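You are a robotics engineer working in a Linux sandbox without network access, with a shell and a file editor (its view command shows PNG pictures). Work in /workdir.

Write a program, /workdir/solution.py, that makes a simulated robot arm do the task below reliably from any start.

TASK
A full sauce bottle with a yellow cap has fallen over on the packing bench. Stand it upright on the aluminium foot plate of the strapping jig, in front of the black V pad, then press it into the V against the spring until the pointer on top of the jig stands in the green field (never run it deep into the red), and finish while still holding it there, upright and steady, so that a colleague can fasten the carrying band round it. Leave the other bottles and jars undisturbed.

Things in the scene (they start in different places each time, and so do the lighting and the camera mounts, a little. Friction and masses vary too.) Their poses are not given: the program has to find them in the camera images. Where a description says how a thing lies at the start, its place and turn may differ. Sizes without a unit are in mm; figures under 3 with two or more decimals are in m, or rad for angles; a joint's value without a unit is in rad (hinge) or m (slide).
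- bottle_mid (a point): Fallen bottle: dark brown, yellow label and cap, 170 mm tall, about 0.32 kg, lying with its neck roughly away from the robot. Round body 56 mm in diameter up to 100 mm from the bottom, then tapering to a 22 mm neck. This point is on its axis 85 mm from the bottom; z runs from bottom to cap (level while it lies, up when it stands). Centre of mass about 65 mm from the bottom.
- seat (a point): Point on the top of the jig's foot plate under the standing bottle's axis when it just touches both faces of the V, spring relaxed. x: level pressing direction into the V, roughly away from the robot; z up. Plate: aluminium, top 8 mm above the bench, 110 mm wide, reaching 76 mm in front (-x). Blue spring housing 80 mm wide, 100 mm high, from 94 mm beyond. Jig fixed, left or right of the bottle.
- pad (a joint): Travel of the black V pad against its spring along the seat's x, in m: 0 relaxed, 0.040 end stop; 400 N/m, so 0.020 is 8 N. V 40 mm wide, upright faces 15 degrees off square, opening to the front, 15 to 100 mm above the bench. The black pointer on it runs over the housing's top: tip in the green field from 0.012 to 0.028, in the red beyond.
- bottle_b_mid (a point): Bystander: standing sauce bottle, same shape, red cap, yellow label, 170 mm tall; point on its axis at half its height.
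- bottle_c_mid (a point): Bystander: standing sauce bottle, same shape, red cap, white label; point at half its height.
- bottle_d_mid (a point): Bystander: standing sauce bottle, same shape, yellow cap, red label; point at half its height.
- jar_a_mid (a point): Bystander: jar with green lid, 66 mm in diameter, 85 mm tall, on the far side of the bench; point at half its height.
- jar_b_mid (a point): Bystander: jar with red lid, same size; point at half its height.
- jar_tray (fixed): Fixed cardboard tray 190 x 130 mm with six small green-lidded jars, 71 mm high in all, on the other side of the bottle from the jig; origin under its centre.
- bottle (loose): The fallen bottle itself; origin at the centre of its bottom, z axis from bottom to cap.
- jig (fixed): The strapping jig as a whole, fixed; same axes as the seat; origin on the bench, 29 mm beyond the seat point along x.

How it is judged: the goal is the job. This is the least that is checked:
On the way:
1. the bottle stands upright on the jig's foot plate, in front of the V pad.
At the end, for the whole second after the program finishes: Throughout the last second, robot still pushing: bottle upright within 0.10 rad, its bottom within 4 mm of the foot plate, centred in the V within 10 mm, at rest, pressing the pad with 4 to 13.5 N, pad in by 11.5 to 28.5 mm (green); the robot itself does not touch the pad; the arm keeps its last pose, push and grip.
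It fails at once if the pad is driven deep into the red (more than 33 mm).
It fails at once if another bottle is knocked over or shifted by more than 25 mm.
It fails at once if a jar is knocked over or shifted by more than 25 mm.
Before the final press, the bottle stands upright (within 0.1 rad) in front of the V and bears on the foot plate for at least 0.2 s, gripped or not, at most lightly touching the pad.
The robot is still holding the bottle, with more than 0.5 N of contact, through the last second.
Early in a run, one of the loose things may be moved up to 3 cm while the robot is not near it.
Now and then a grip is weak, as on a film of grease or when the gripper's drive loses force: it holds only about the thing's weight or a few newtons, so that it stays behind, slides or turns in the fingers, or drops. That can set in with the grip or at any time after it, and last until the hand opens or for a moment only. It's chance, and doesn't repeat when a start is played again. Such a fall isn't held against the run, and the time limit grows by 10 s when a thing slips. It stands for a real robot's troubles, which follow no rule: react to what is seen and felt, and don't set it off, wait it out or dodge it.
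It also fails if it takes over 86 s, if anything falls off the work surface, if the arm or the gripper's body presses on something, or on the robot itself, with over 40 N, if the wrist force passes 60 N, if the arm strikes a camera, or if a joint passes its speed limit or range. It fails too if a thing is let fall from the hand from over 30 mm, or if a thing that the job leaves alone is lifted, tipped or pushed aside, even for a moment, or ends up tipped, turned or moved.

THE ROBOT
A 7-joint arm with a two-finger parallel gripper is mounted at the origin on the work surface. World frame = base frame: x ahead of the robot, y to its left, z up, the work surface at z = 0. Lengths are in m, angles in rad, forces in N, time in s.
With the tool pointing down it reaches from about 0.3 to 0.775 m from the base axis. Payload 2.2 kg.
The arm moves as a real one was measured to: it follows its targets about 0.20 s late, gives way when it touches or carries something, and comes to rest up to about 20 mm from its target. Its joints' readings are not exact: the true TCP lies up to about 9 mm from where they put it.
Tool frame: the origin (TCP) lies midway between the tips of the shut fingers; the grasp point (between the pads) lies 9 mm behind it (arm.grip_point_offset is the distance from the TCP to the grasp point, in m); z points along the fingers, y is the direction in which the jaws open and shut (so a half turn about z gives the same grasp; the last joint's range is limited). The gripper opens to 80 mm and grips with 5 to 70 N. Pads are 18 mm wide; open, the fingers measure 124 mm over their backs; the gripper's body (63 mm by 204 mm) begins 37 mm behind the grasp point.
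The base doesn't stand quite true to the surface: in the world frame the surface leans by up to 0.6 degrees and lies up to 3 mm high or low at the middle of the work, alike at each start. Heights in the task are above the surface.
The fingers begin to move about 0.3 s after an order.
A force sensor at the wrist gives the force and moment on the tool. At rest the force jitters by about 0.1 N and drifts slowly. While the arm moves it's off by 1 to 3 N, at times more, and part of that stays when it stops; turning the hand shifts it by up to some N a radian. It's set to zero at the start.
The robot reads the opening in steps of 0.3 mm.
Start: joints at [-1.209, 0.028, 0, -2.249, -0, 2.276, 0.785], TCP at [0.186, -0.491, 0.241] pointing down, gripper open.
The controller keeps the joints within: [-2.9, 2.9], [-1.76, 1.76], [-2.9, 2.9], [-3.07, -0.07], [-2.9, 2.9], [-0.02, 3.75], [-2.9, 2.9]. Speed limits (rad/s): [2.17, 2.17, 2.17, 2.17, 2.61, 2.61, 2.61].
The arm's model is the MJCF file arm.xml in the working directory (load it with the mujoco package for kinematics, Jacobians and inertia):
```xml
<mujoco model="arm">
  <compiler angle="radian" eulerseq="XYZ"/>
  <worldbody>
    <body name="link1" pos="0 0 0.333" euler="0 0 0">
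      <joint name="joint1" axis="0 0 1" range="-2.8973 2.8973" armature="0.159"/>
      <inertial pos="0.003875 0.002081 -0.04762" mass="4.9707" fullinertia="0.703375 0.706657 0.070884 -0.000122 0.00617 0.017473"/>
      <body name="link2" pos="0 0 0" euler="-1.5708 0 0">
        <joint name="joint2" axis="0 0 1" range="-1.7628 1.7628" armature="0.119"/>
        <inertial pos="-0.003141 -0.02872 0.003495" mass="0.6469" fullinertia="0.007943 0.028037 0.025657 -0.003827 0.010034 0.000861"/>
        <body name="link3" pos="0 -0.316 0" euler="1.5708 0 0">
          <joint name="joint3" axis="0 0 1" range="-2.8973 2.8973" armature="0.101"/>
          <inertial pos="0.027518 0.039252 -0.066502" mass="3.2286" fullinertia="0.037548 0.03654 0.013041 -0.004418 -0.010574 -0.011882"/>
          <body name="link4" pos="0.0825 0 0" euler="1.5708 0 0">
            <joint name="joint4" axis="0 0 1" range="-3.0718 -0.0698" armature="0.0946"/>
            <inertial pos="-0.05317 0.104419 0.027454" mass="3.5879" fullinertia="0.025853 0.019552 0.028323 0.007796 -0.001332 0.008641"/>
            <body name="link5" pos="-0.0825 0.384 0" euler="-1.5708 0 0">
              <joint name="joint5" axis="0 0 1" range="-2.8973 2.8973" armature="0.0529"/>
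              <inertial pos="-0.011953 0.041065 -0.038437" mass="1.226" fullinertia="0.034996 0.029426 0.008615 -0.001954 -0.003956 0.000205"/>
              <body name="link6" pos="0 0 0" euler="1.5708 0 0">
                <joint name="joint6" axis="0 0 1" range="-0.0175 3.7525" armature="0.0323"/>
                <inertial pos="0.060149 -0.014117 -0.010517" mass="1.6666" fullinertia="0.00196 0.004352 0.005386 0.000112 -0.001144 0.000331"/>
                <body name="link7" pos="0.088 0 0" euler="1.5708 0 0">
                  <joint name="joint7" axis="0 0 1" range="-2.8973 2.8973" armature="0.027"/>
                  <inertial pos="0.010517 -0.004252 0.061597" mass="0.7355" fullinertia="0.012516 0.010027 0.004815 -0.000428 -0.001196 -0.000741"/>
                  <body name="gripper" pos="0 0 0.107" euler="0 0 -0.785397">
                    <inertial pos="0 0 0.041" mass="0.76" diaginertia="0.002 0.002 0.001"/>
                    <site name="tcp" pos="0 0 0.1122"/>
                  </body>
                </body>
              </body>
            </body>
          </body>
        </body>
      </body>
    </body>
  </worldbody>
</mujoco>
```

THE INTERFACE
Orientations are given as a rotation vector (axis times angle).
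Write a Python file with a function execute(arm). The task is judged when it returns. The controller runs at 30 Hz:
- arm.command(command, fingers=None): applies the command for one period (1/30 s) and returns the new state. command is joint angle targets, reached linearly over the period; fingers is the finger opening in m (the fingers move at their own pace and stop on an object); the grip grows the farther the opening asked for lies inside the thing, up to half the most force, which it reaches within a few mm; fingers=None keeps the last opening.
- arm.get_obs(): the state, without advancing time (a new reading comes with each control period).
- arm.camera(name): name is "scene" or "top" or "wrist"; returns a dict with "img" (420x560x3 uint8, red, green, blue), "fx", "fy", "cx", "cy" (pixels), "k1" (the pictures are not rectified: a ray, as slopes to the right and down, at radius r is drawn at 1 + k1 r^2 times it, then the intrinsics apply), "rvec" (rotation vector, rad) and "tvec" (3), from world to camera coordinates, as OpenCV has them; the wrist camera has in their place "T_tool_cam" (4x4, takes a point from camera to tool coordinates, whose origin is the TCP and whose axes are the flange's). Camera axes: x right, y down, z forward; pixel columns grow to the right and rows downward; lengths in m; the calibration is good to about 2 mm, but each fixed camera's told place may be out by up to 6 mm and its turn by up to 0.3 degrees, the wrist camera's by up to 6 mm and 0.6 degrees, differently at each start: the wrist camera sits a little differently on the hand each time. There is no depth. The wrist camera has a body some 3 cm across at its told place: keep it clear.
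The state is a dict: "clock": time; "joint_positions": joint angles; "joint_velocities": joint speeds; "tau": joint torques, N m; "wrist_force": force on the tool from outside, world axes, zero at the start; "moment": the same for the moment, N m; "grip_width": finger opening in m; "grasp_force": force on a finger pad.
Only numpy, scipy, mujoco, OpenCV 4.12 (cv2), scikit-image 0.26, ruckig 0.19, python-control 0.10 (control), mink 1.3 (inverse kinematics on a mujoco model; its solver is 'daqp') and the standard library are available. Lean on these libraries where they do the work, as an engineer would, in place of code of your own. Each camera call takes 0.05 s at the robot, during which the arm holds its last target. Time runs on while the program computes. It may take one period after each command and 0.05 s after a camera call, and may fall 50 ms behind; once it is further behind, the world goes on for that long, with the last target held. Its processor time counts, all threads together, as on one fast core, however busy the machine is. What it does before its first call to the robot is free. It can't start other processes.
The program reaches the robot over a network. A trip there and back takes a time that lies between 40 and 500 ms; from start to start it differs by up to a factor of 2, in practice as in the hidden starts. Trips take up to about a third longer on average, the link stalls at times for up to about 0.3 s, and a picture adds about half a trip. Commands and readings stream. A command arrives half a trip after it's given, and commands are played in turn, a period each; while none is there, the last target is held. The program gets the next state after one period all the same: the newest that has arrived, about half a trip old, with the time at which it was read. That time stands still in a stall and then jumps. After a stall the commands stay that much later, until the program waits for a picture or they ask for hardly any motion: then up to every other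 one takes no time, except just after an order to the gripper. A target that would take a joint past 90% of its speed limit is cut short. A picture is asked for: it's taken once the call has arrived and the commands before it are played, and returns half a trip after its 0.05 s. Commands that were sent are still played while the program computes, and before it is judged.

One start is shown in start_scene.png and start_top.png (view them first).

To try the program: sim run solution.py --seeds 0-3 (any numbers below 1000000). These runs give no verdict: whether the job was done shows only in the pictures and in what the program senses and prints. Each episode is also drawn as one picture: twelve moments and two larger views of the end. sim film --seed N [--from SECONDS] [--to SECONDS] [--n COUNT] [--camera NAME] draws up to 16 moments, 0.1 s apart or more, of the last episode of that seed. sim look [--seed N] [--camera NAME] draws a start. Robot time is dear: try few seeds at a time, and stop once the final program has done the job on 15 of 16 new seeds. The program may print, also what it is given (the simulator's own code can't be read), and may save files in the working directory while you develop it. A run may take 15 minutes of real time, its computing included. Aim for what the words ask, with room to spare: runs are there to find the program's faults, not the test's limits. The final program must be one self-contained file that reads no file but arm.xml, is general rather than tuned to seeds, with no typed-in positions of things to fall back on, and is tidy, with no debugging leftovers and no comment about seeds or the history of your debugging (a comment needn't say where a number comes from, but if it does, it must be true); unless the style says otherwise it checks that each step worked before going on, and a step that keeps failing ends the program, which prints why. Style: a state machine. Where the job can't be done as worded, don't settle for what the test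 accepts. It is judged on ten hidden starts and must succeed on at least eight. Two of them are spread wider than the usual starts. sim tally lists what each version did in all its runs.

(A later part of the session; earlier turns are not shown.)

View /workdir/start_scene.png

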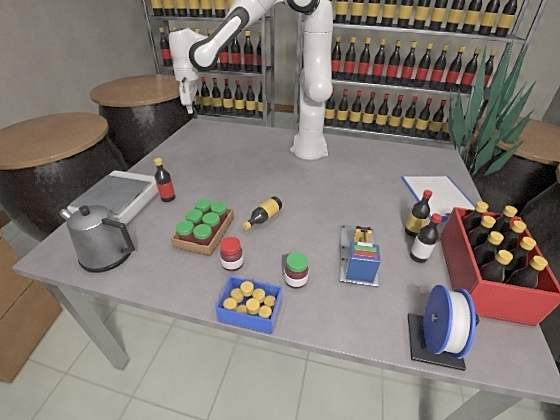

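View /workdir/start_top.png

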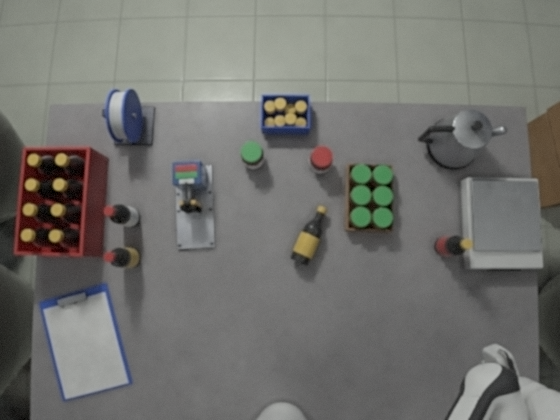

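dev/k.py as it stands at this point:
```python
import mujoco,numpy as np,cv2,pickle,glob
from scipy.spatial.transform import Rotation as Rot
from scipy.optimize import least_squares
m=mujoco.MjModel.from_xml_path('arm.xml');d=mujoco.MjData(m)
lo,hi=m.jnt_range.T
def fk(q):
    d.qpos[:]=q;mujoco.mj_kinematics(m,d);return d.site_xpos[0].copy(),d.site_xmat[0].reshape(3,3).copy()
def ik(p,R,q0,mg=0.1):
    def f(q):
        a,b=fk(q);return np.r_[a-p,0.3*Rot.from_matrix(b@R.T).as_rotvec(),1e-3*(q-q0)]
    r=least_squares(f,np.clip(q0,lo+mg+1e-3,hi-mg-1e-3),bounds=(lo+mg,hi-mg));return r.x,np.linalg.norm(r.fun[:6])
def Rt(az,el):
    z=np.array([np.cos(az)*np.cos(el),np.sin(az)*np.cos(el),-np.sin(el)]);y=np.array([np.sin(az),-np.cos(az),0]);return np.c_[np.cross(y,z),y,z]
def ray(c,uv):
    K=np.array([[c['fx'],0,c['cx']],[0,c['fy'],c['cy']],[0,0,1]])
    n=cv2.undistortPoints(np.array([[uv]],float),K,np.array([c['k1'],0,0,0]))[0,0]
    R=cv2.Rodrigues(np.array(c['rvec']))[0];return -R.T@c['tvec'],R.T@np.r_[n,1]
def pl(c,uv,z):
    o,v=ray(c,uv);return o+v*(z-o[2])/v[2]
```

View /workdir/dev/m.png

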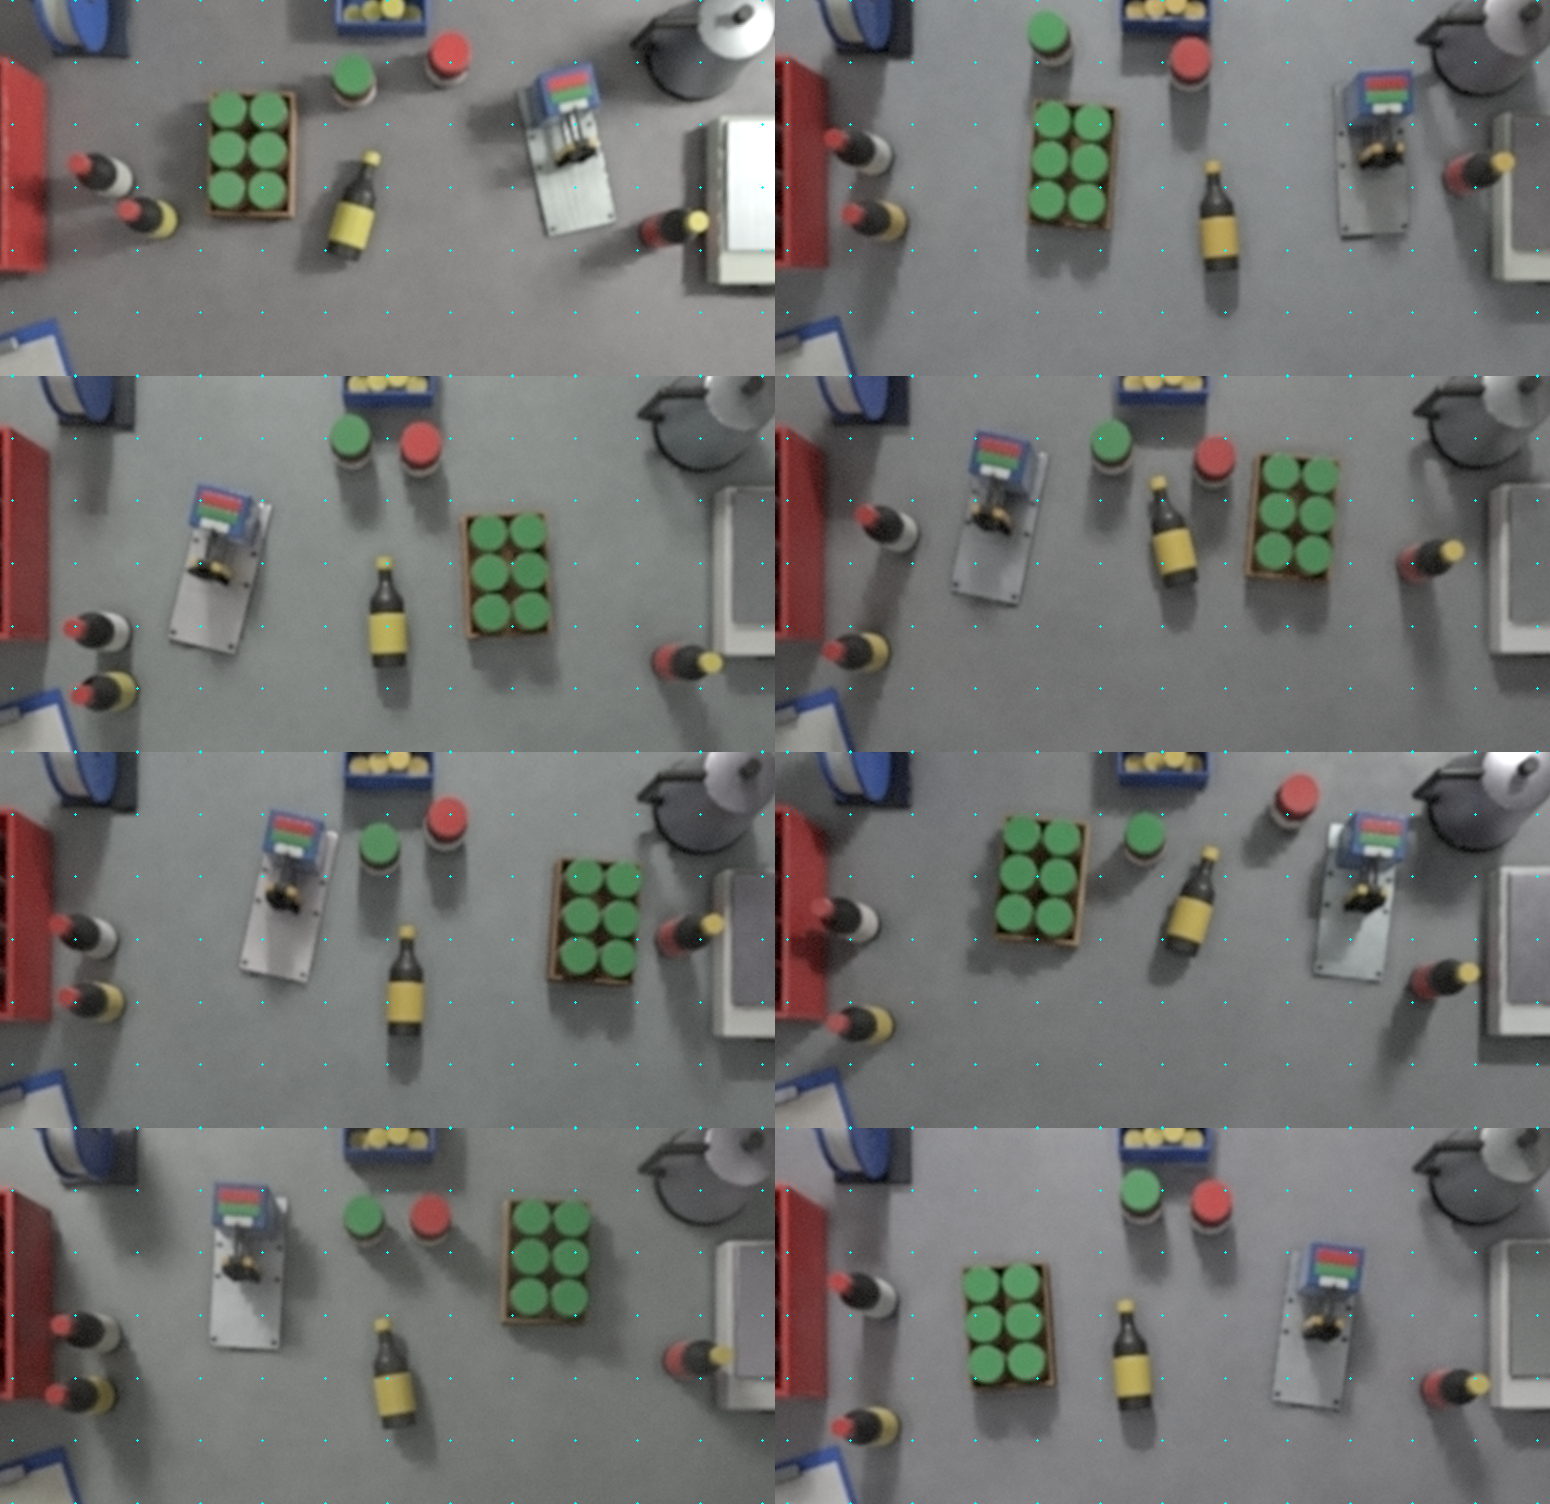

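```bash
cd /workdir; cat dev/k.py > dev/probe1.py; cat >> dev/probe1.py <<'E'
def execute(arm):
    L=[];P=[];S={'q':np.array([-1.209, 0.028, 0, -2.249, -0, 2.276, 0.785])}
    def cmd(q,f=None):
        o=arm.command(q,f);S['q']=q;L.append((q.copy(),o));return o
    def go(q1,T,f=None):
        q0=S['q'];n=int(T*30)
        for i in range(1,n+1):
            s=i/n;cmd(q0+(q1-q0)*s**3*(10-15*s+6*s*s),f)
    def hold(T,f=None):
        for i in range(int(T*30)):cmd(S['q'],f)
    def pic(*n):
        for c in n:
            x=arm.camera(c);P.append((c,x,arm.get_obs()))
    def to(p,R,T):
        q,e=ik(np.array(p),R,S['q']);go(q,T);hold(1.0);a,b=fk(L[-1][1]['joint_positions']);print(np.round((a-p)*1e3,1),np.round(L[-1][1]['joint_positions']-q,4),np.round(L[-1][1]['wrist_force'],2))
    D=Rt(0,np.pi/2)
    pic('top','scene','wrist')
    go(ik(np.array([.4,-.3,.32]),D,S['q'])[0],1.5)
    to([.58,-.37,.25],D,1.5);pic('wrist','top','scene')
    to([.47,-.37,.2],Rt(0,1.0),1.5);pic('wrist')
    to([.56,-.28,.2],Rt(-.9,1.3),1.5);pic('wrist')
    to([.56,-.1,.18],D,1.5);pic('wrist','scene')
    hold(1,.056);pic('wrist');hold(1.2,0);pic('wrist');hold(.1,.08)
    to([.56,-.1,.13],D,1);pic('wrist')
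    # slow ramps
    for dp in([.03,0,0],[0,0,0],[0,.03,0],[0,0,0],[0,0,.03],[0,0,0]):to(np.array([.56,-.1,.13])+dp,D,1.5)
    pickle.dump((L,P),open('dev/p1.pkl','wb'))
E
sim run dev/probe1.py --seeds 5; cat > dev/t3.py <<'E'
from k import *
L,P=pickle.load(open('dev/p1.pkl','rb'))
I=[p[1]['img'][...,::-1] for p in P[3:]]
cv2.imwrite('dev/m.png',np.vstack([np.hstack(I[i:i+3]) for i in (0,3,6)]))
I=[pickle.load(open(f,'rb'))['wrist']['img'][290:,:,::-1] for f in sorted(glob.glob('dev/p0_*'))]
cv2.imwrite('dev/m2.png',cv2.resize(np.vstack([np.hstack(I[i:i+2]) for i in range(0,8,2)]),None,fx=1.5,fy=1.5,interpolation=cv2.INTER_CUBIC))
E
python dev/t3.py; python -c "import matplotlib"
```

View /workdir/dev/m.png

View /workdir/dev/m2.png

```text
seed 5: ran (36.98 s, 0.07 s of it while the program computed)
  peaks (forces smoothed over 0.04 s; joint_speed as a share of its limit): {'wrist_N': 1.56, 'joint_speed': 0.81}
  printed:
    [-4.3  4.1 -6.6] [-0.0169 -0.0108  0.0139 -0.036   0.0149  0.0233 -0.019 ] [-0.64 -1.29  0.03]
    [  2.    0.4 -10.2] [ 0.0125  0.0273 -0.0167  0.0166 -0.0295 -0.0192  0.0254] [-1.76 -1.1  -1.05]
    [-6.   3.6 -6.4] [-0.0165 -0.0064  0.0165 -0.0257  0.0198  0.0165 -0.0252] [-0.42  0.28 -0.43]
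    [  0.3  -2.9 -11.4] [-0.0006  0.0232 -0.0007  0.0002 -0.0248  0.0198  0.0261] [-0.53 -1.32  0.06]
    [-4.6 -1.5 -4.6] [-0.0007  0.0078 -0.0004  0.004  -0.0242 -0.021   0.0257] [-0.5  -1.43  0.21]
    [-6.8 -3.4 -4.8] [-0.0056 -0.0059  0.0007 -0.0257 -0.0228  0.0206  0.016 ] [-0.71 -1.15 -0.03]
    [ 1.1  0.5 -9.4] [ 0.0012  0.0305  0.0028  0.0258 -0.0242 -0.0225  0.0258] [-0.51 -1.22 -0.09]
    [ 0.4 -4.8 -9.5] [-0.0063  0.0309 -0.0002  0.0258 -0.0159 -0.0224 -0.01  ] [-0.65 -1.29 -0.05]
    [-3.1  1.7 -9.4] [ 0.0008  0.0204  0.0037  0.0089 -0.023  -0.0152  0.0292] [-0.88 -1.23  0.06]
    [  0.9   0.8 -11. ] [ 0.0009  0.0234  0.0036  0.0016 -0.0234  0.0191  0.0291] [-0.78 -1.3  -0.02]
    [-3.7  1.8 -3. ] [ 0.0007  0.0051  0.0038  0.0051 -0.0231 -0.0242  0.0289] [-0.66 -1.22  0.06]
seed 5 drawn, picture: /workdir/pics/film_9_5.png
1 run
```

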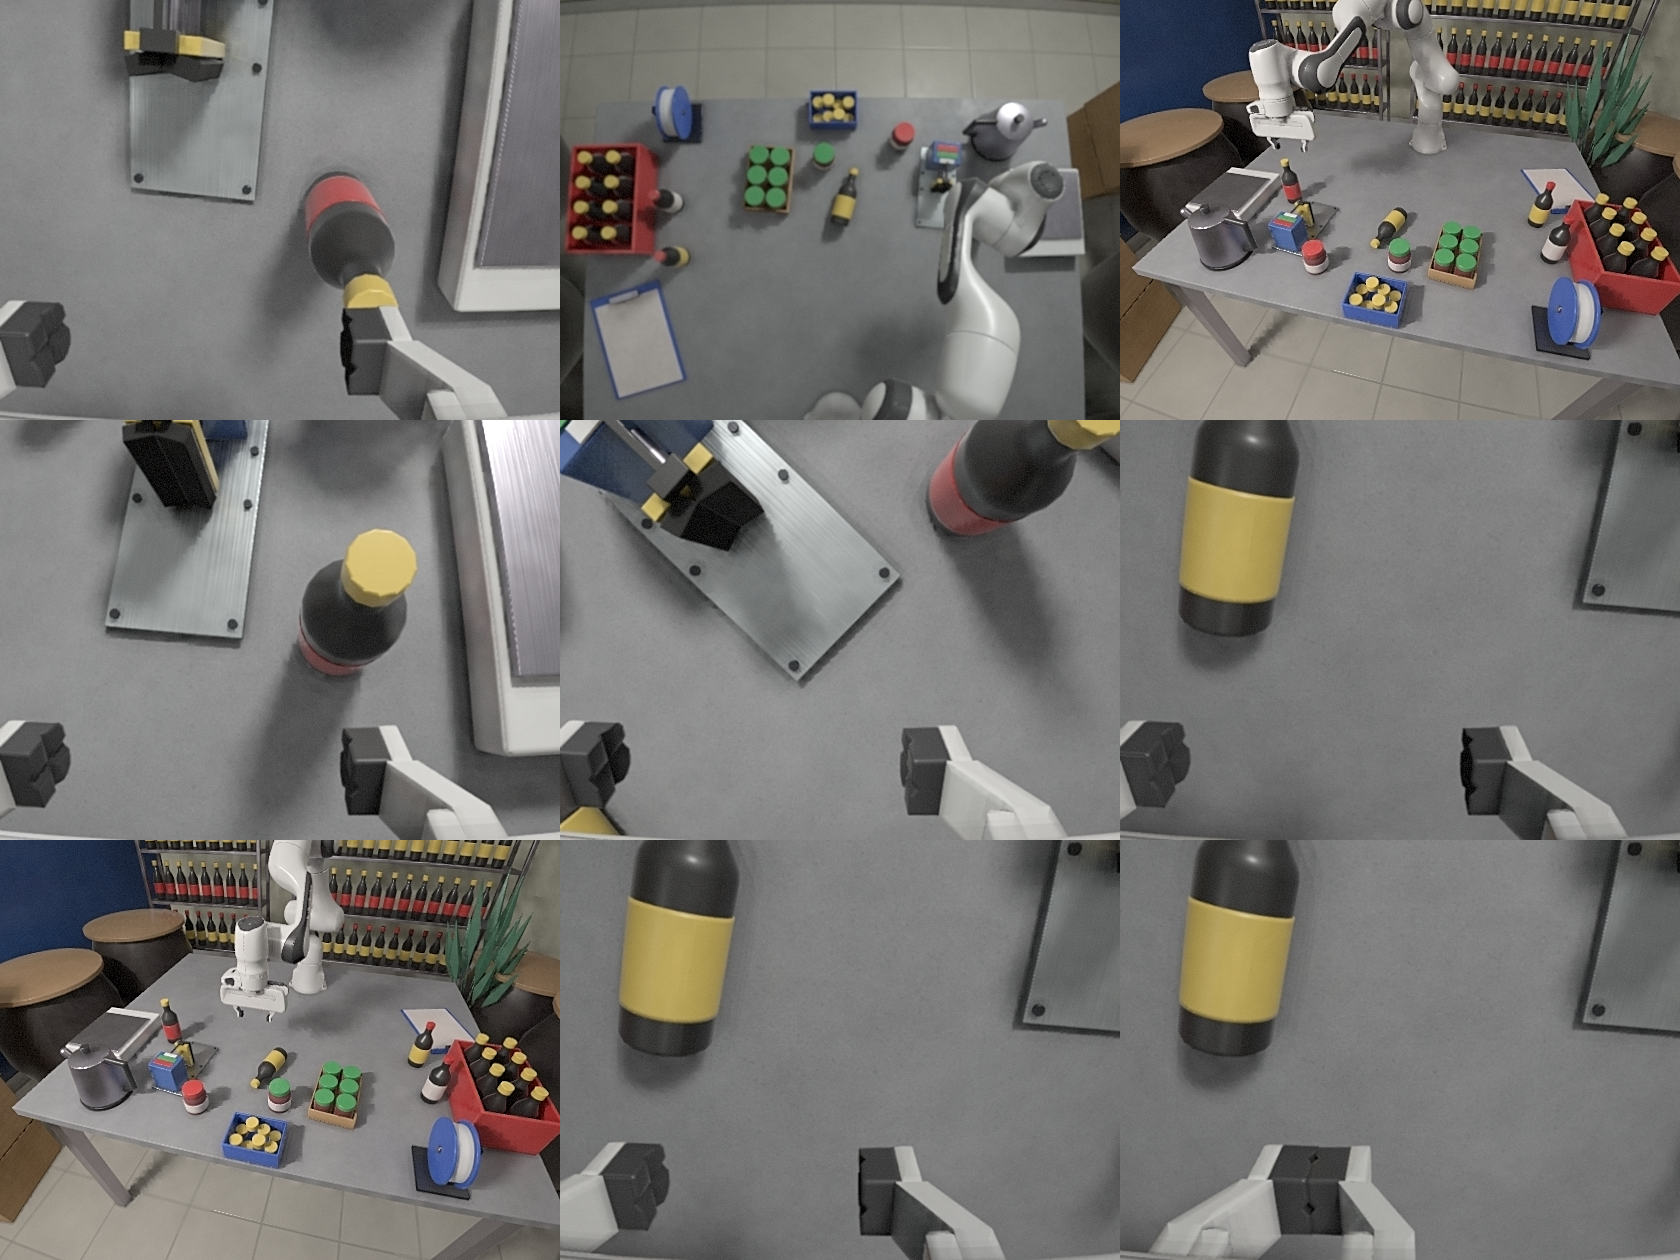

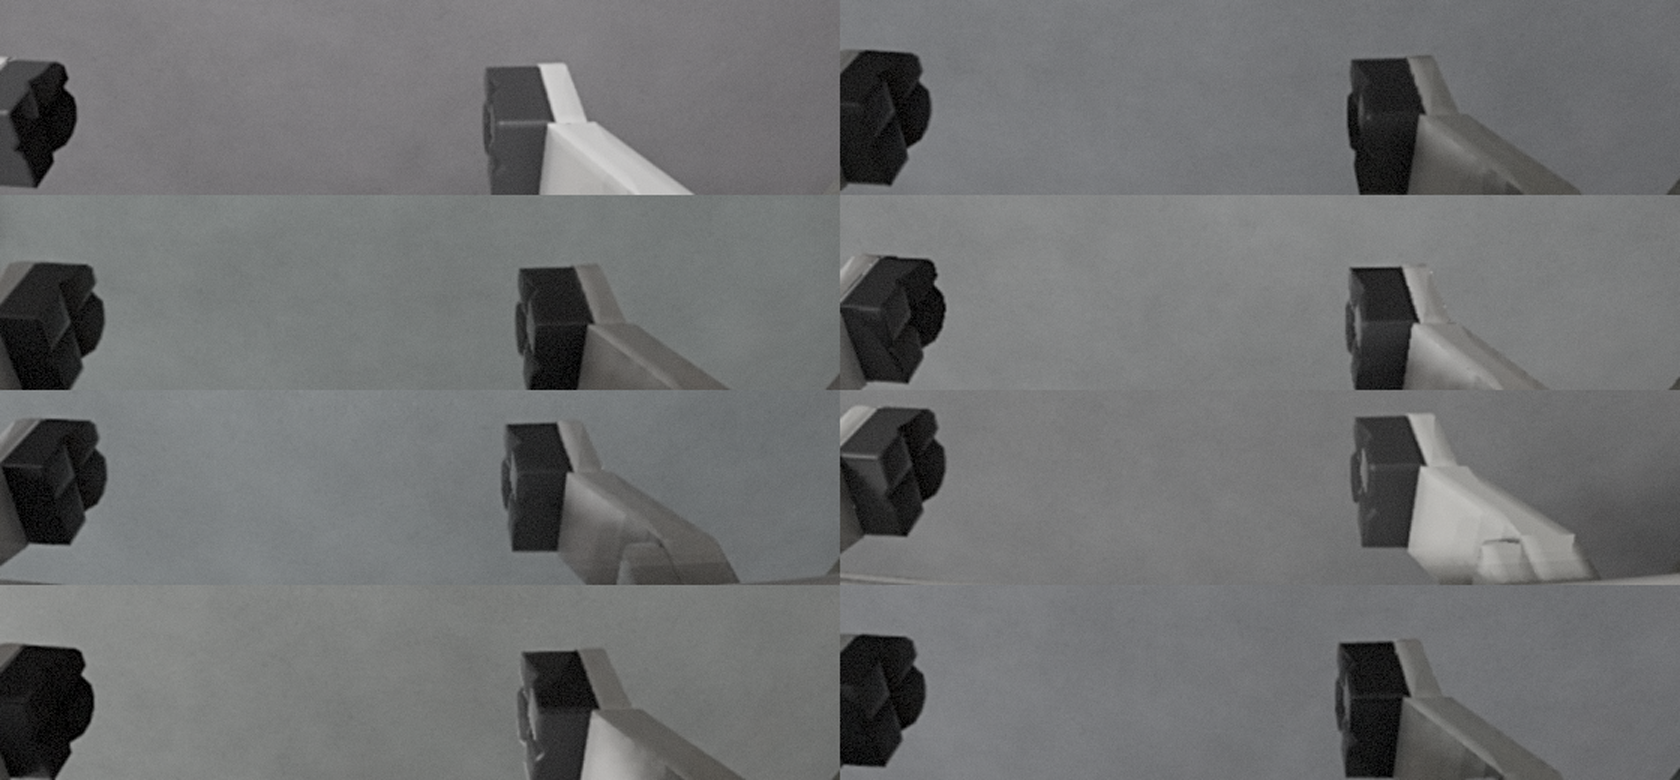

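```bash
cd /workdir; cat > dev/t4.py <<'E'
from k import *
import matplotlib;matplotlib.use('Agg');import matplotlib.pyplot as plt
L,P=pickle.load(open('dev/p1.pkl','rb'))
c=np.array([l[0] for l in L]);q=np.array([l[1]['joint_positions'] for l in L]);t=np.array([l[1]['clock'] for l in L]);tau=np.array([l[1]['tau'] for l in L])
G=[]
for x in q:
    d.qpos[:]=x;d.qvel[:]=0;mujoco.mj_forward(m,d);G.append(d.qfrc_bias.copy())
tau-=np.array(G)
f,a=plt.subplots(7,3,figsize=(20,15))
for j in range(7):
    a[j,0].plot(c[:,j]);a[j,0].plot(q[:,j]);a[j,1].plot(c[380:,j]);a[j,1].plot(q[380:,j]);a[j,2].plot(tau[:,j]);a[j,2].grid()
plt.tight_layout();plt.savefig('dev/m.png',dpi=80)
print(np.round(np.diff(t)[:200],3))
# stiffness at rest
v=np.array([l[1]['joint_velocities'] for l in L])
ok=[i for i in range(25,len(L)) if np.abs(c[i]-c[i-22]).max()<1e-9]
for i in ok[::9]:print(i,np.round(c[i]-q[i],4),np.round(tau[i],2))
E
python dev/t4.py
```

View /workdir/dev/m.png

```text
[0.033 0.025 0.033 0.033 0.05  0.025 0.033 0.042 0.025 0.042 0.025 0.033
 0.033 0.025 0.042 0.033 0.025 0.033 0.042 0.033 0.042 0.025 0.033 0.033
 0.042 0.033 0.025 0.042 0.025 0.033 0.017 0.    0.083 0.025 0.042 0.042
 0.025 0.042 0.025 0.033 0.042 0.025 0.033 0.042 0.033 0.025 0.042 0.033
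 0.025 0.042 0.033 0.033 0.033 0.033 0.025 0.042 0.033 0.033 0.025 0.033
 0.025 0.033 0.033 0.042 0.042 0.025 0.033 0.033 0.033 0.042 0.033 0.033
 0.025 0.033 0.025 0.042 0.033 0.033 0.033 0.033 0.025 0.025 0.    0.092
 0.025 0.042 0.033 0.017 0.05  0.025 0.042 0.033 0.033 0.017 0.033 0.042
 0.042 0.025 0.033 0.042 0.025 0.042 0.033 0.025 0.025 0.042 0.033 0.033
 0.025 0.025 0.058 0.033 0.033 0.025 0.025 0.05  0.033 0.033 0.033 1.1
 0.033 0.042 0.025 0.033 0.042 0.025 0.033 0.042 0.025 0.042 0.033 0.025
 0.042 0.017 0.05  0.033 0.033 0.033 0.017 0.042 0.033 0.025 0.05  0.033
 0.033 0.033 0.025 0.033 0.033 0.033 0.042 0.033 0.033 0.033 0.033 0.025
 0.042 0.025 0.017 0.05  0.025 0.05  0.025 0.033 0.033 0.033 0.042 0.025
 0.033 0.033 0.033 0.033 0.033 0.042 0.033 0.025 0.033 0.033 0.042 0.025
 0.033 0.042 0.025 0.042 0.017 0.042 0.042 0.033 0.033 0.033 0.025 0.017
 0.058 0.033 0.475 0.033 0.042 0.025 0.025 0.042]
111 [ 0.0169  0.0108 -0.0139  0.0362 -0.0149 -0.0237  0.019 ] [ 0.35 -1.26 -0.82  2.57 -0.73 -0.15  0.35]
186 [-0.0125 -0.0273  0.0167 -0.0169  0.0295  0.0194 -0.0254] [-1.01 -2.92  0.46  0.92  0.98  1.1  -0.34]
261 [ 0.0165  0.0064 -0.0165  0.0257 -0.0198 -0.0165  0.0258] [ 0.39 -1.27 -1.04  2.48 -0.73  0.09  0.39]
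336 [ 0.0006 -0.0231  0.0007 -0.0002  0.0248 -0.0198 -0.0264] [-0.03 -3.25  0.19  1.61  0.97 -0.07 -0.35]
345 [ 0.0006 -0.0232  0.0007 -0.0002  0.0248 -0.0198 -0.026 ] [-0.02 -3.12  0.2   1.62  0.96 -0.17 -0.37]
354 [ 0.0006 -0.0232  0.0007 -0.0002  0.0247 -0.0198 -0.026 ] [-0.03 -3.22  0.18  1.65  0.89 -0.13 -0.39]
363 [ 0.0005 -0.0231  0.0007 -0.0002  0.0247 -0.0198 -0.026 ] [ 0.02 -3.24  0.19  1.57  0.96 -0.2  -0.36]
372 [ 0.0005 -0.0232  0.0007 -0.0002  0.0248 -0.0198 -0.026 ] [ 0.04 -3.21  0.18  1.61  0.91 -0.13 -0.35]
381 [ 0.0006 -0.0231  0.0007 -0.0002  0.0248 -0.0198 -0.026 ] [-0.03 -3.23  0.19  1.65  0.84 -0.17 -0.38]
390 [ 0.0006 -0.0232  0.0007 -0.0002  0.0248 -0.0198 -0.026 ] [-0.02 -3.22  0.2   1.6   0.88 -0.16 -0.32]
399 [ 0.0005 -0.0232  0.0007 -0.0002  0.0248 -0.0198 -0.026 ] [ 0.01 -3.25  0.25  1.61  0.92 -0.18 -0.35]
408 [ 0.0005 -0.0231  0.0007 -0.0001  0.0248 -0.0198 -0.026 ] [-0.   -3.22  0.16  1.64  0.94 -0.09 -0.31]
468 [ 0.0008 -0.0077  0.0004 -0.0041  0.0242  0.0211 -0.0257] [-0.04 -1.58  0.1   1.06  0.91  1.08 -0.36]
543 [ 0.0056  0.0059 -0.0007  0.0257  0.0228 -0.0206 -0.016 ] [ 0.57 -1.15  0.56  2.11  0.89 -0.16 -0.19]
618 [-0.0011 -0.0305 -0.0028 -0.0258  0.0242  0.0225 -0.0258] [-0.87 -3.27 -0.76  0.51  0.95  1.04 -0.27]
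693 [ 0.0063 -0.0309  0.0002 -0.0258  0.0159  0.0224  0.0101] [ 0.46 -3.27  0.42  0.5   0.85  1.04  0.37]
768 [-0.0008 -0.0204 -0.0037 -0.0089  0.023   0.0153 -0.0293] [-0.89 -3.09 -0.81  1.49  0.85  1.1  -0.34]
843 [-0.0009 -0.0234 -0.0036 -0.0015  0.0234 -0.0191 -0.0291] [-0.89 -3.15 -0.77  1.52  0.89 -0.17 -0.36]
918 [-0.0007 -0.0051 -0.0038 -0.0051  0.0231  0.0242 -0.0289] [-0.84 -1.09 -0.82  0.77  0.78  1.06 -0.37]
```

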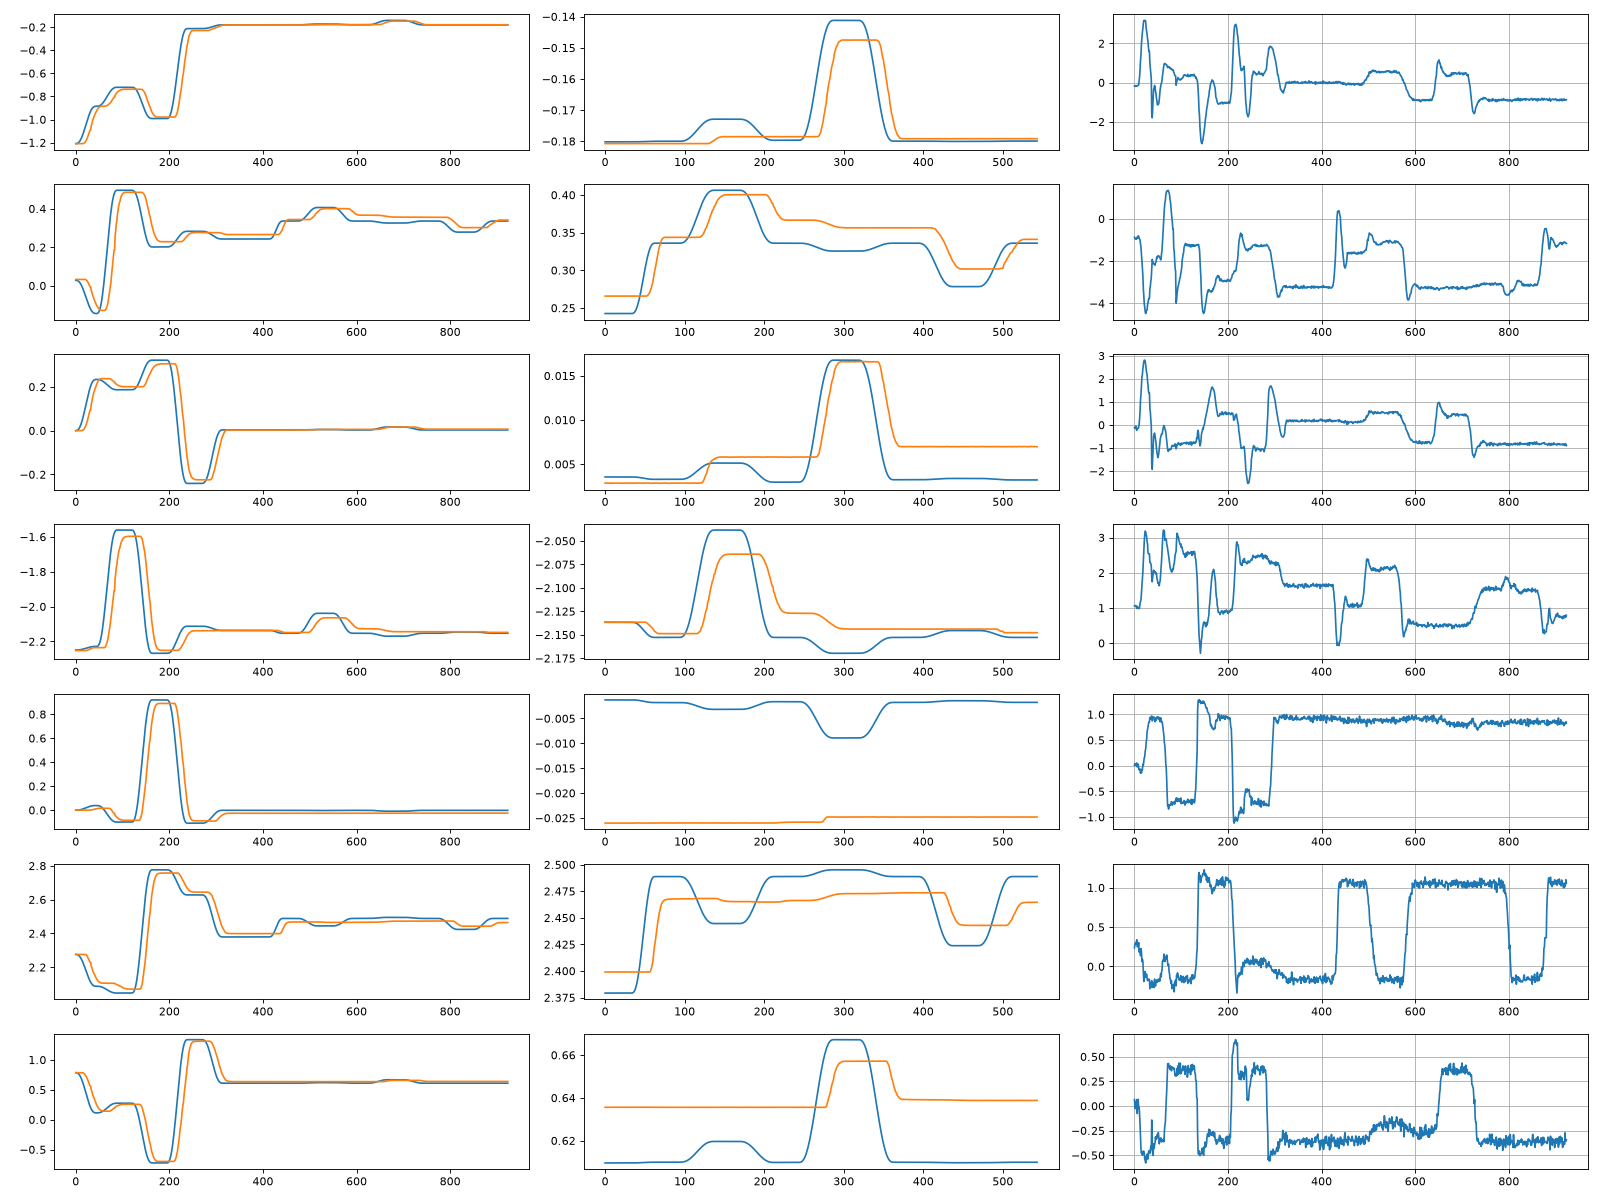

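```bash
cd /workdir; cat > dev/t5.py <<'E'
from k import *
np.set_printoptions(precision=3,suppress=True,linewidth=200)
L,P=pickle.load(open('dev/p1.pkl','rb'))
c=np.array([l[0] for l in L]);q=np.array([l[1]['joint_positions'] for l in L]);tau=np.array([l[1]['tau'] for l in L]);v=np.array([l[1]['joint_velocities'] for l in L])
ok=[i for i in range(25,len(L)) if np.abs(c[i]-c[i-22]).max()<1e-9 and not 345<i<420]
A=[];b=[]
for i in ok:
    d.qpos[:]=q[i];d.qvel[:]=0;mujoco.mj_forward(m,d);Jp=np.zeros((3,7));Jr=Jp.copy();mujoco.mj_jacSite(m,d,Jp,Jr,0)
    Jf=np.zeros((3,7));mujoco.mj_jacBody(m,d,Jf,None,m.nbody-1)
    e=c[i]-q[i]
    A.append(np.c_[np.diag(e),Jp.T@Jp@e,Jf.T@Jf@e,Jr.T@Jr@e,np.eye(7),Jf[2],Jp[2]]);b.append(tau[i]-d.qfrc_bias)
A=np.vstack(A);b=np.hstack(b)
for cols in(range(19),[0,1,2,3,4,5,6,8,9,17,18],[0,1,2,3,4,5,6,8,9]+list(range(10,17))):
    x=np.linalg.lstsq(A[:,list(cols)],b,rcond=None)[0];print(x,(A[:,list(cols)]@x-b).reshape(-1,7).std(0))
Kq=np.array([40,30,50,25,35,25,10.])
for i in ok[::9]:
    d.qpos[:]=q[i];mujoco.mj_forward(m,d);Jf=np.zeros((3,7));Jr=Jf.copy();mujoco.mj_jacBody(m,d,Jf,Jr,m.nbody-1)
    K=np.diag(Kq)+400*Jf.T@Jf+15*Jr.T@Jr*0;print(K@(c[i]-q[i]),tau[i]-d.qfrc_bias-K@(c[i]-q[i]))
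E
python dev/t5.py
```

```text
[ 36.925  29.31   49.458  25.553  34.806  25.097   9.7   -20.634 421.577  15.079  -0.341   0.026  -0.214  -0.058  -0.015  -0.049   0.017  -0.366   0.232] [0.043 0.067 0.037 0.038 0.032 0.033 0.031]
[ 22.801  31.794  57.605  23.872  35.123  27.178  10.406 399.18   11.22    0.411  -0.554] [0.119 0.067 0.074 0.053 0.039 0.035 0.036]
[ 37.832  30.539  49.061  25.183  35.009  25.658  10.102 396.879  13.969  -0.352   0.094  -0.222  -0.099  -0.016  -0.051   0.02 ] [0.045 0.067 0.039 0.037 0.032 0.033 0.031]
[ 0.913 -1.417 -0.352  2.627 -0.506 -0.112  0.19 ] [-0.563  0.153 -0.472 -0.052 -0.219 -0.034  0.163]
[-0.648 -2.733  0.796  0.508  1.     0.722 -0.254] [-0.361 -0.188 -0.334  0.408 -0.017  0.373 -0.09 ]
[ 0.918 -1.279 -0.662  2.497 -0.694  0.073  0.258] [-0.525  0.008 -0.377 -0.02  -0.033  0.015  0.136]
[ 0.212 -3.269  0.224  1.719  0.868 -0.137 -0.264] [-0.239  0.017 -0.03  -0.112  0.101  0.068 -0.085]
[ 0.209 -3.272  0.221  1.721  0.869 -0.137 -0.26 ] [-0.228  0.153 -0.024 -0.101  0.096 -0.034 -0.111]
[ 0.187 -1.346  0.18   0.838  0.846  0.753 -0.257] [-0.252 -0.283 -0.054  0.245  0.01   0.312 -0.047]
[ 0.891 -1.199  0.625  2.294  0.798 -0.072 -0.16 ] [-0.348  0.123 -0.06  -0.15   0.035 -0.057  0.002]
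[-0.561 -2.946 -0.651  0.244  0.849  0.713 -0.258] [-0.308 -0.276 -0.074  0.237  0.07   0.355 -0.035]
[ 1.099 -2.954  0.866  0.236  0.553  0.718  0.1  ] [-0.623 -0.264 -0.411  0.272  0.236  0.358  0.298]
[-0.614 -2.785 -0.764  1.286  0.809  0.719 -0.292] [-0.357 -0.311 -0.087  0.227  0.047  0.323 -0.023]
[-0.623 -3.195 -0.757  1.59   0.817 -0.132 -0.291] [-0.188  0.062 -0.023 -0.067  0.051 -0.029 -0.107]
[-0.6   -0.882 -0.754  0.521  0.809  0.76  -0.289] [-0.274 -0.284 -0.142  0.27   0.027  0.297 -0.056]
```

```bash
cd /workdir; cat > dev/t6.py <<'E'
from k import *
np.set_printoptions(precision=2,suppress=True,linewidth=200)
for r in(.5,.62,.74):
 for a in(5,15):
  for sg in (1,-1):
    print('r',r,'a',a,'sg',sg)
    for rel in(-10,0,5,10,15,20,30,50):
        q,e=ik(np.array([r,0,.08]),Rt(np.radians(rel*sg),np.radians(a)),np.array([0,.5,0,-2.2,2.5*sg,2.1,-2.2]),.08)
        fk(q);print('   ',rel,q,'%.4f'%e,d.xpos[4],d.xpos[5])
E
python dev/t6.py; for s in $(seq 10 33); do sim look --seed $s --camera top; done | tail -1
```

```text
r 0.5 a 5 sg 1
    -10 [-1.    0.8   0.69 -2.68  2.82  1.59 -2.82] 0.0380 [ 0.19 -0.2   0.51] [ 0.28 -0.04  0.16]
    0 [-0.98  0.72  0.72 -2.67  2.82  1.71 -2.82] 0.0013 [ 0.19 -0.18  0.53] [ 0.29 -0.04  0.18]
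    5 [-0.69  0.57  0.48 -2.67  2.82  1.7  -2.61] 0.0000 [ 0.2  -0.12  0.56] [ 0.29 -0.04  0.18]
    10 [-0.22  0.49  0.07 -2.67  2.82  1.65 -2.4 ] 0.0000 [ 0.22 -0.04  0.57] [ 0.29 -0.04  0.19]
    15 [-0.14  0.5  -0.04 -2.66  2.71  1.64 -2.34] 0.0000 [ 0.22 -0.03  0.57] [ 0.3  -0.05  0.19]
    20 [-0.16  0.5  -0.06 -2.63  2.58  1.65 -2.33] 0.0000 [ 0.22 -0.04  0.57] [ 0.3  -0.07  0.19]
    30 [-0.2   0.52 -0.1  -2.57  2.33  1.65 -2.29] 0.0000 [ 0.22 -0.05  0.57] [ 0.31 -0.1   0.19]
    50 [-0.23  0.59 -0.17 -2.4   1.89  1.62 -2.18] 0.0000 [ 0.23 -0.07  0.55] [ 0.35 -0.15  0.19]
r 0.5 a 5 sg -1
    -10 [ 1.27  1.07 -0.9  -2.67 -2.82  1.65 -1.53] 0.0000 [0.15 0.27 0.44] [0.28 0.03 0.16]
    0 [ 1.    0.73 -0.73 -2.67 -2.82  1.72 -1.88] 0.0000 [0.19 0.19 0.53] [0.29 0.04 0.18]
    5 [ 0.69  0.57 -0.48 -2.67 -2.82  1.7  -2.1 ] 0.0000 [0.2  0.12 0.56] [0.29 0.04 0.18]
    10 [ 0.22  0.49 -0.07 -2.67 -2.82  1.65 -2.32] 0.0000 [0.22 0.04 0.57] [0.29 0.04 0.19]
    15 [ 0.2   0.5  -0.01 -2.65 -2.69  1.65 -2.35] 0.0000 [0.22 0.04 0.57] [0.3  0.06 0.19]
    20 [ 0.21  0.5   0.02 -2.63 -2.56  1.66 -2.37] 0.0000 [0.22 0.05 0.57] [0.3  0.07 0.19]
    30 [ 0.24  0.52  0.07 -2.57 -2.32  1.67 -2.42] 0.0000 [0.22 0.06 0.57] [0.31 0.1  0.19]
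    50 [ 0.25  0.59  0.15 -2.4  -1.89  1.63 -2.53] 0.0000 [0.23 0.07 0.55] [0.35 0.15 0.19]
r 0.5 a 15 sg 1
    -10 [-1.15  0.76  0.8  -2.67  2.82  1.85 -2.82] 0.0576 [ 0.16 -0.21  0.52] [ 0.29 -0.06  0.18]
    0 [-1.14  0.69  0.84 -2.65  2.82  1.99 -2.82] 0.0219 [ 0.16 -0.2   0.54] [ 0.3  -0.06  0.2 ]
    5 [-1.13  0.66  0.86 -2.64  2.82  2.05 -2.82] 0.0036 [ 0.16 -0.19  0.55] [ 0.31 -0.06  0.21]
    10 [-0.47  0.41  0.32 -2.65  2.82  1.97 -2.45] 0.0000 [ 0.19 -0.07  0.59] [ 0.32 -0.04  0.22]
    15 [-0.08  0.39 -0.05 -2.65  2.73  1.92 -2.29] 0.0000 [ 0.19 -0.02  0.59] [ 0.32 -0.04  0.22]
    20 [-0.1   0.4  -0.07 -2.63  2.6   1.92 -2.27] 0.0000 [ 0.2  -0.03  0.59] [ 0.32 -0.06  0.22]
    30 [-0.14  0.42 -0.11 -2.58  2.35  1.91 -2.22] 0.0000 [ 0.2  -0.04  0.59] [ 0.33 -0.08  0.22]
    50 [-0.17  0.49 -0.18 -2.44  1.89  1.83 -2.11] 0.0000 [ 0.21 -0.05  0.57] [ 0.36 -0.13  0.22]
r 0.5 a 15 sg -1
    -10 [ 1.67  1.54 -1.01 -2.65 -2.82  1.97 -0.99] 0.0001 [0.04 0.32 0.3 ] [0.28 0.05 0.15]
    0 [ 1.53  1.19 -1.04 -2.62 -2.82  2.13 -1.32] 0.0001 [0.08 0.31 0.41] [0.3  0.08 0.18]
    5 [ 1.22  0.74 -0.92 -2.63 -2.82  2.08 -1.8 ] 0.0001 [0.15 0.21 0.53] [0.31 0.06 0.21]
    10 [ 0.47  0.41 -0.32 -2.65 -2.82  1.97 -2.27] 0.0000 [0.19 0.07 0.59] [0.32 0.04 0.22]
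    15 [ 0.13  0.39  0.01 -2.65 -2.73  1.93 -2.4 ] 0.0000 [0.19 0.03 0.59] [0.32 0.04 0.22]
    20 [ 0.15  0.4   0.03 -2.63 -2.59  1.93 -2.43] 0.0000 [0.2  0.03 0.59] [0.32 0.06 0.22]
    30 [ 0.17  0.42  0.07 -2.58 -2.34  1.92 -2.49] 0.0000 [0.2  0.04 0.59] [0.33 0.08 0.22]
    50 [ 0.18  0.49  0.16 -2.44 -1.89  1.84 -2.6 ] 0.0000 [0.21 0.05 0.57] [0.36 0.13 0.22]
r 0.62 a 5 sg 1
    -10 [-0.92  0.94  0.73 -2.31  2.82  1.83 -2.82] 0.0520 [ 0.22 -0.2   0.47] [ 0.4  -0.05  0.15]
    0 [-0.89  0.87  0.74 -2.3   2.82  1.95 -2.82] 0.0128 [ 0.22 -0.18  0.49] [ 0.41 -0.05  0.17]
    5 [-0.77  0.78  0.64 -2.3   2.82  1.97 -2.71] 0.0000 [ 0.23 -0.15  0.51] [ 0.41 -0.05  0.18]
    10 [-0.33  0.63  0.23 -2.3   2.82  1.91 -2.41] 0.0000 [ 0.24 -0.06  0.54] [ 0.41 -0.04  0.19]
    15 [-0.1   0.62 -0.01 -2.3   2.75  1.86 -2.26] 0.0000 [ 0.25 -0.03  0.54] [ 0.41 -0.05  0.19]
    20 [-0.12  0.63 -0.03 -2.28  2.63  1.86 -2.23] 0.0000 [ 0.25 -0.03  0.54] [ 0.42 -0.06  0.19]
    30 [-0.15  0.65 -0.06 -2.22  2.39  1.83 -2.15] 0.0000 [ 0.25 -0.04  0.53] [ 0.43 -0.09  0.18]
    50 [-0.17  0.74 -0.13 -2.06  1.97  1.72 -2.  ] 0.0000 [ 0.27 -0.06  0.51] [ 0.46 -0.14  0.18]
r 0.62 a 5 sg -1
    -10 [ 1.25  1.38 -1.03 -2.3  -2.82  1.91 -1.31] 0.0000 [0.17 0.28 0.35] [0.4  0.04 0.14]
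    0 [ 1.04  1.   -0.87 -2.29 -2.82  1.99 -1.71] 0.0000 [0.2  0.22 0.46] [0.41 0.05 0.17]
    5 [ 0.77  0.78 -0.64 -2.3  -2.82  1.97 -2.  ] 0.0000 [0.23 0.15 0.51] [0.41 0.05 0.18]
    10 [ 0.33  0.63 -0.23 -2.3  -2.82  1.91 -2.3 ] 0.0000 [0.24 0.06 0.54] [0.41 0.04 0.19]
    15 [ 0.16  0.62 -0.04 -2.29 -2.74  1.88 -2.42] 0.0000 [0.25 0.04 0.54] [0.41 0.05 0.19]
    20 [ 0.17  0.63 -0.02 -2.27 -2.62  1.87 -2.46] 0.0000 [0.25 0.04 0.54] [0.42 0.06 0.19]
    30 [ 0.19  0.65  0.02 -2.22 -2.38  1.85 -2.55] 0.0000 [0.25 0.05 0.53] [0.43 0.09 0.19]
    50 [ 0.19  0.73  0.11 -2.06 -1.96  1.73 -2.71] 0.0000 [0.27 0.06 0.51] [0.46 0.14 0.18]
r 0.62 a 15 sg 1
    -10 [-1.01  0.92  0.8  -2.28  2.82  2.07 -2.82] 0.0729 [ 0.2  -0.21  0.48] [ 0.41 -0.07  0.17]
    0 [-0.98  0.86  0.81 -2.26  2.82  2.2  -2.82] 0.0343 [ 0.2 -0.2  0.5] [ 0.42 -0.07  0.2 ]
    5 [-0.96  0.83  0.81 -2.25  2.82  2.26 -2.82] 0.0146 [ 0.2  -0.19  0.5 ] [ 0.43 -0.07  0.21]
    10 [-0.59  0.62  0.49 -2.26  2.82  2.22 -2.53] 0.0001 [ 0.22 -0.1   0.55] [ 0.44 -0.05  0.22]
    15 [-0.05  0.55 -0.03 -2.27  2.74  2.13 -2.21] 0.0000 [ 0.24 -0.02  0.56] [ 0.43 -0.04  0.22]
    20 [-0.07  0.56 -0.04 -2.26  2.62  2.11 -2.17] 0.0000 [ 0.24 -0.02  0.56] [ 0.44 -0.05  0.22]
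    30 [-0.1   0.58 -0.07 -2.22  2.37  2.07 -2.08] 0.0000 [ 0.24 -0.03  0.55] [ 0.44 -0.07  0.22]
    50 [-0.11  0.66 -0.16 -2.08  1.93  1.91 -1.93] 0.0000 [ 0.26 -0.04  0.53] [ 0.47 -0.12  0.21]
r 0.62 a 15 sg -1
    -10 [ 1.44  1.68 -1.11 -2.29 -2.82  2.08 -0.98] 0.0237 [0.11 0.3  0.26] [0.39 0.05 0.13]
    0 [ 1.48  1.68 -1.14 -2.23 -2.82  2.35 -0.95] 0.0163 [0.1  0.3  0.26] [0.41 0.09 0.13]
    5 [ 1.3   1.26 -1.07 -2.22 -2.82  2.38 -1.39] 0.0092 [0.15 0.28 0.39] [0.43 0.1  0.18]
    10 [ 0.59  0.62 -0.49 -2.26 -2.82  2.22 -2.19] 0.0001 [0.22 0.1  0.55] [0.44 0.05 0.22]
    15 [ 0.11  0.55 -0.03 -2.27 -2.74  2.14 -2.47] 0.0000 [0.23 0.02 0.56] [0.43 0.04 0.22]
    20 [ 0.13  0.56 -0.01 -2.25 -2.61  2.13 -2.52] 0.0000 [0.24 0.03 0.56] [0.44 0.05 0.22]
    30 [ 0.14  0.58  0.03 -2.21 -2.36  2.08 -2.62] 0.0000 [0.24 0.04 0.55] [0.44 0.08 0.22]
    50 [ 0.13  0.66  0.14 -2.08 -1.92  1.92 -2.78] 0.0000 [0.25 0.04 0.53] [0.47 0.12 0.21]
r 0.74 a 5 sg 1
    -10 [-0.77  1.11  0.74 -1.85  2.82  2.08 -2.82] 0.0580 [ 0.26 -0.18  0.42] [ 0.52 -0.06  0.15]
    0 [-0.75  1.05  0.73 -1.85  2.82  2.2  -2.82] 0.0169 [ 0.26 -0.17  0.44] [ 0.53 -0.06  0.17]
    5 [-0.67  0.99  0.66 -1.85  2.82  2.23 -2.74] 0.0000 [ 0.27 -0.15  0.45] [ 0.53 -0.05  0.18]
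    10 [-0.26  0.83  0.22 -1.86  2.82  2.15 -2.37] 0.0000 [ 0.28 -0.06  0.49] [ 0.53 -0.04  0.19]
    15 [-0.07  0.81 -0.   -1.86  2.75  2.1  -2.18] 0.0000 [ 0.29 -0.02  0.49] [ 0.53 -0.04  0.19]
    20 [-0.08  0.82 -0.02 -1.84  2.63  2.08 -2.12] 0.0000 [ 0.29 -0.03  0.49] [ 0.53 -0.05  0.18]
    30 [-0.1   0.85 -0.05 -1.79  2.4   2.02 -2.  ] 0.0000 [ 0.29 -0.03  0.48] [ 0.54 -0.08  0.18]
    50 [-0.11  0.95 -0.14 -1.62  2.01  1.82 -1.79] 0.0000 [ 0.3  -0.05  0.45] [ 0.57 -0.13  0.17]
r 0.74 a 5 sg -1
    -10 [ 1.1   1.65 -1.18 -1.86 -2.82  2.15 -1.15] 0.0000 [0.21 0.24 0.28] [0.51 0.04 0.13]
    0 [ 0.94  1.26 -0.96 -1.84 -2.82  2.26 -1.59] 0.0000 [0.24 0.21 0.38] [0.53 0.06 0.16]
    5 [ 0.67  0.99 -0.66 -1.85 -2.82  2.23 -1.97] 0.0000 [0.27 0.15 0.45] [0.53 0.05 0.18]
    10 [ 0.26  0.83 -0.22 -1.86 -2.82  2.15 -2.35] 0.0000 [0.28 0.06 0.49] [0.53 0.04 0.19]
    15 [ 0.13  0.82 -0.06 -1.85 -2.73  2.11 -2.5 ] 0.0000 [0.28 0.03 0.49] [0.53 0.04 0.19]
    20 [ 0.14  0.82 -0.04 -1.84 -2.61  2.1  -2.57] 0.0000 [0.29 0.04 0.49] [0.54 0.05 0.18]
    30 [ 0.15  0.85  0.   -1.79 -2.38  2.04 -2.7 ] 0.0000 [0.29 0.04 0.48] [0.54 0.08 0.18]
    50 [ 0.69  1.07 -0.58 -1.61 -1.57  2.24 -2.82] 0.0051 [0.27 0.16 0.43] [0.57 0.13 0.18]
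r 0.74 a 15 sg 1
    -10 [-0.82  1.1   0.79 -1.81  2.82  2.32 -2.82] 0.0792 [ 0.25 -0.19  0.42] [ 0.54 -0.08  0.17]
    0 [-0.78  1.05  0.78 -1.79  2.82  2.44 -2.82] 0.0384 [ 0.26 -0.17  0.44] [ 0.55 -0.08  0.19]
    5 [-0.76  1.03  0.77 -1.78  2.82  2.5  -2.82] 0.0175 [ 0.26 -0.17  0.45] [ 0.55 -0.07  0.2 ]
    10 [-0.31  0.8   0.29 -1.8   2.82  2.43 -2.39] 0.0001 [ 0.28 -0.06  0.5 ] [ 0.55 -0.04  0.22]
    15 [-0.03  0.77 -0.03 -1.82  2.71  2.35 -2.11] 0.0000 [ 0.28 -0.01  0.5 ] [ 0.55 -0.03  0.22]
    20 [-0.04  0.78 -0.04 -1.81  2.57  2.32 -2.04] 0.0000 [ 0.28 -0.01  0.5 ] [ 0.55 -0.04  0.22]
    30 [-0.05  0.8  -0.07 -1.78  2.32  2.23 -1.9 ] 0.0000 [ 0.28 -0.02  0.49] [ 0.56 -0.06  0.21]
    50 [-0.05  0.89 -0.18 -1.64  1.93  1.98 -1.71] 0.0000 [ 0.3  -0.03  0.47] [ 0.57 -0.11  0.2 ]
r 0.74 a 15 sg -1
    -10 [ 1.14  1.68 -1.19 -1.85 -2.82  2.25 -1.12] 0.0437 [0.2  0.25 0.27] [0.51 0.06 0.12]
    0 [ 1.15  1.68 -1.22 -1.77 -2.82  2.51 -1.09] 0.0287 [0.2  0.25 0.27] [0.53 0.09 0.13]
    5 [ 0.92  1.19 -0.94 -1.76 -2.82  2.54 -1.66] 0.0167 [0.24 0.21 0.4 ] [0.55 0.09 0.19]
    10 [ 0.31  0.8  -0.29 -1.8  -2.82  2.43 -2.32] 0.0000 [0.28 0.06 0.5 ] [0.55 0.04 0.22]
    15 [ 0.09  0.77 -0.04 -1.81 -2.7   2.36 -2.56] 0.0000 [0.28 0.02 0.5 ] [0.55 0.03 0.22]
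    20 [ 0.1   0.78 -0.03 -1.8  -2.56  2.34 -2.64] 0.0000 [0.28 0.03 0.5 ] [0.55 0.04 0.22]
    30 [ 0.1   0.8   0.02 -1.78 -2.31  2.25 -2.79] 0.0000 [0.28 0.03 0.49] [0.56 0.06 0.21]
    50 [ 0.68  1.   -0.61 -1.67 -1.57  2.42 -2.82] 0.0204 [0.26 0.15 0.45] [0.57 0.11 0.2 ]
picture: /workdir/pics/look_32.png
```

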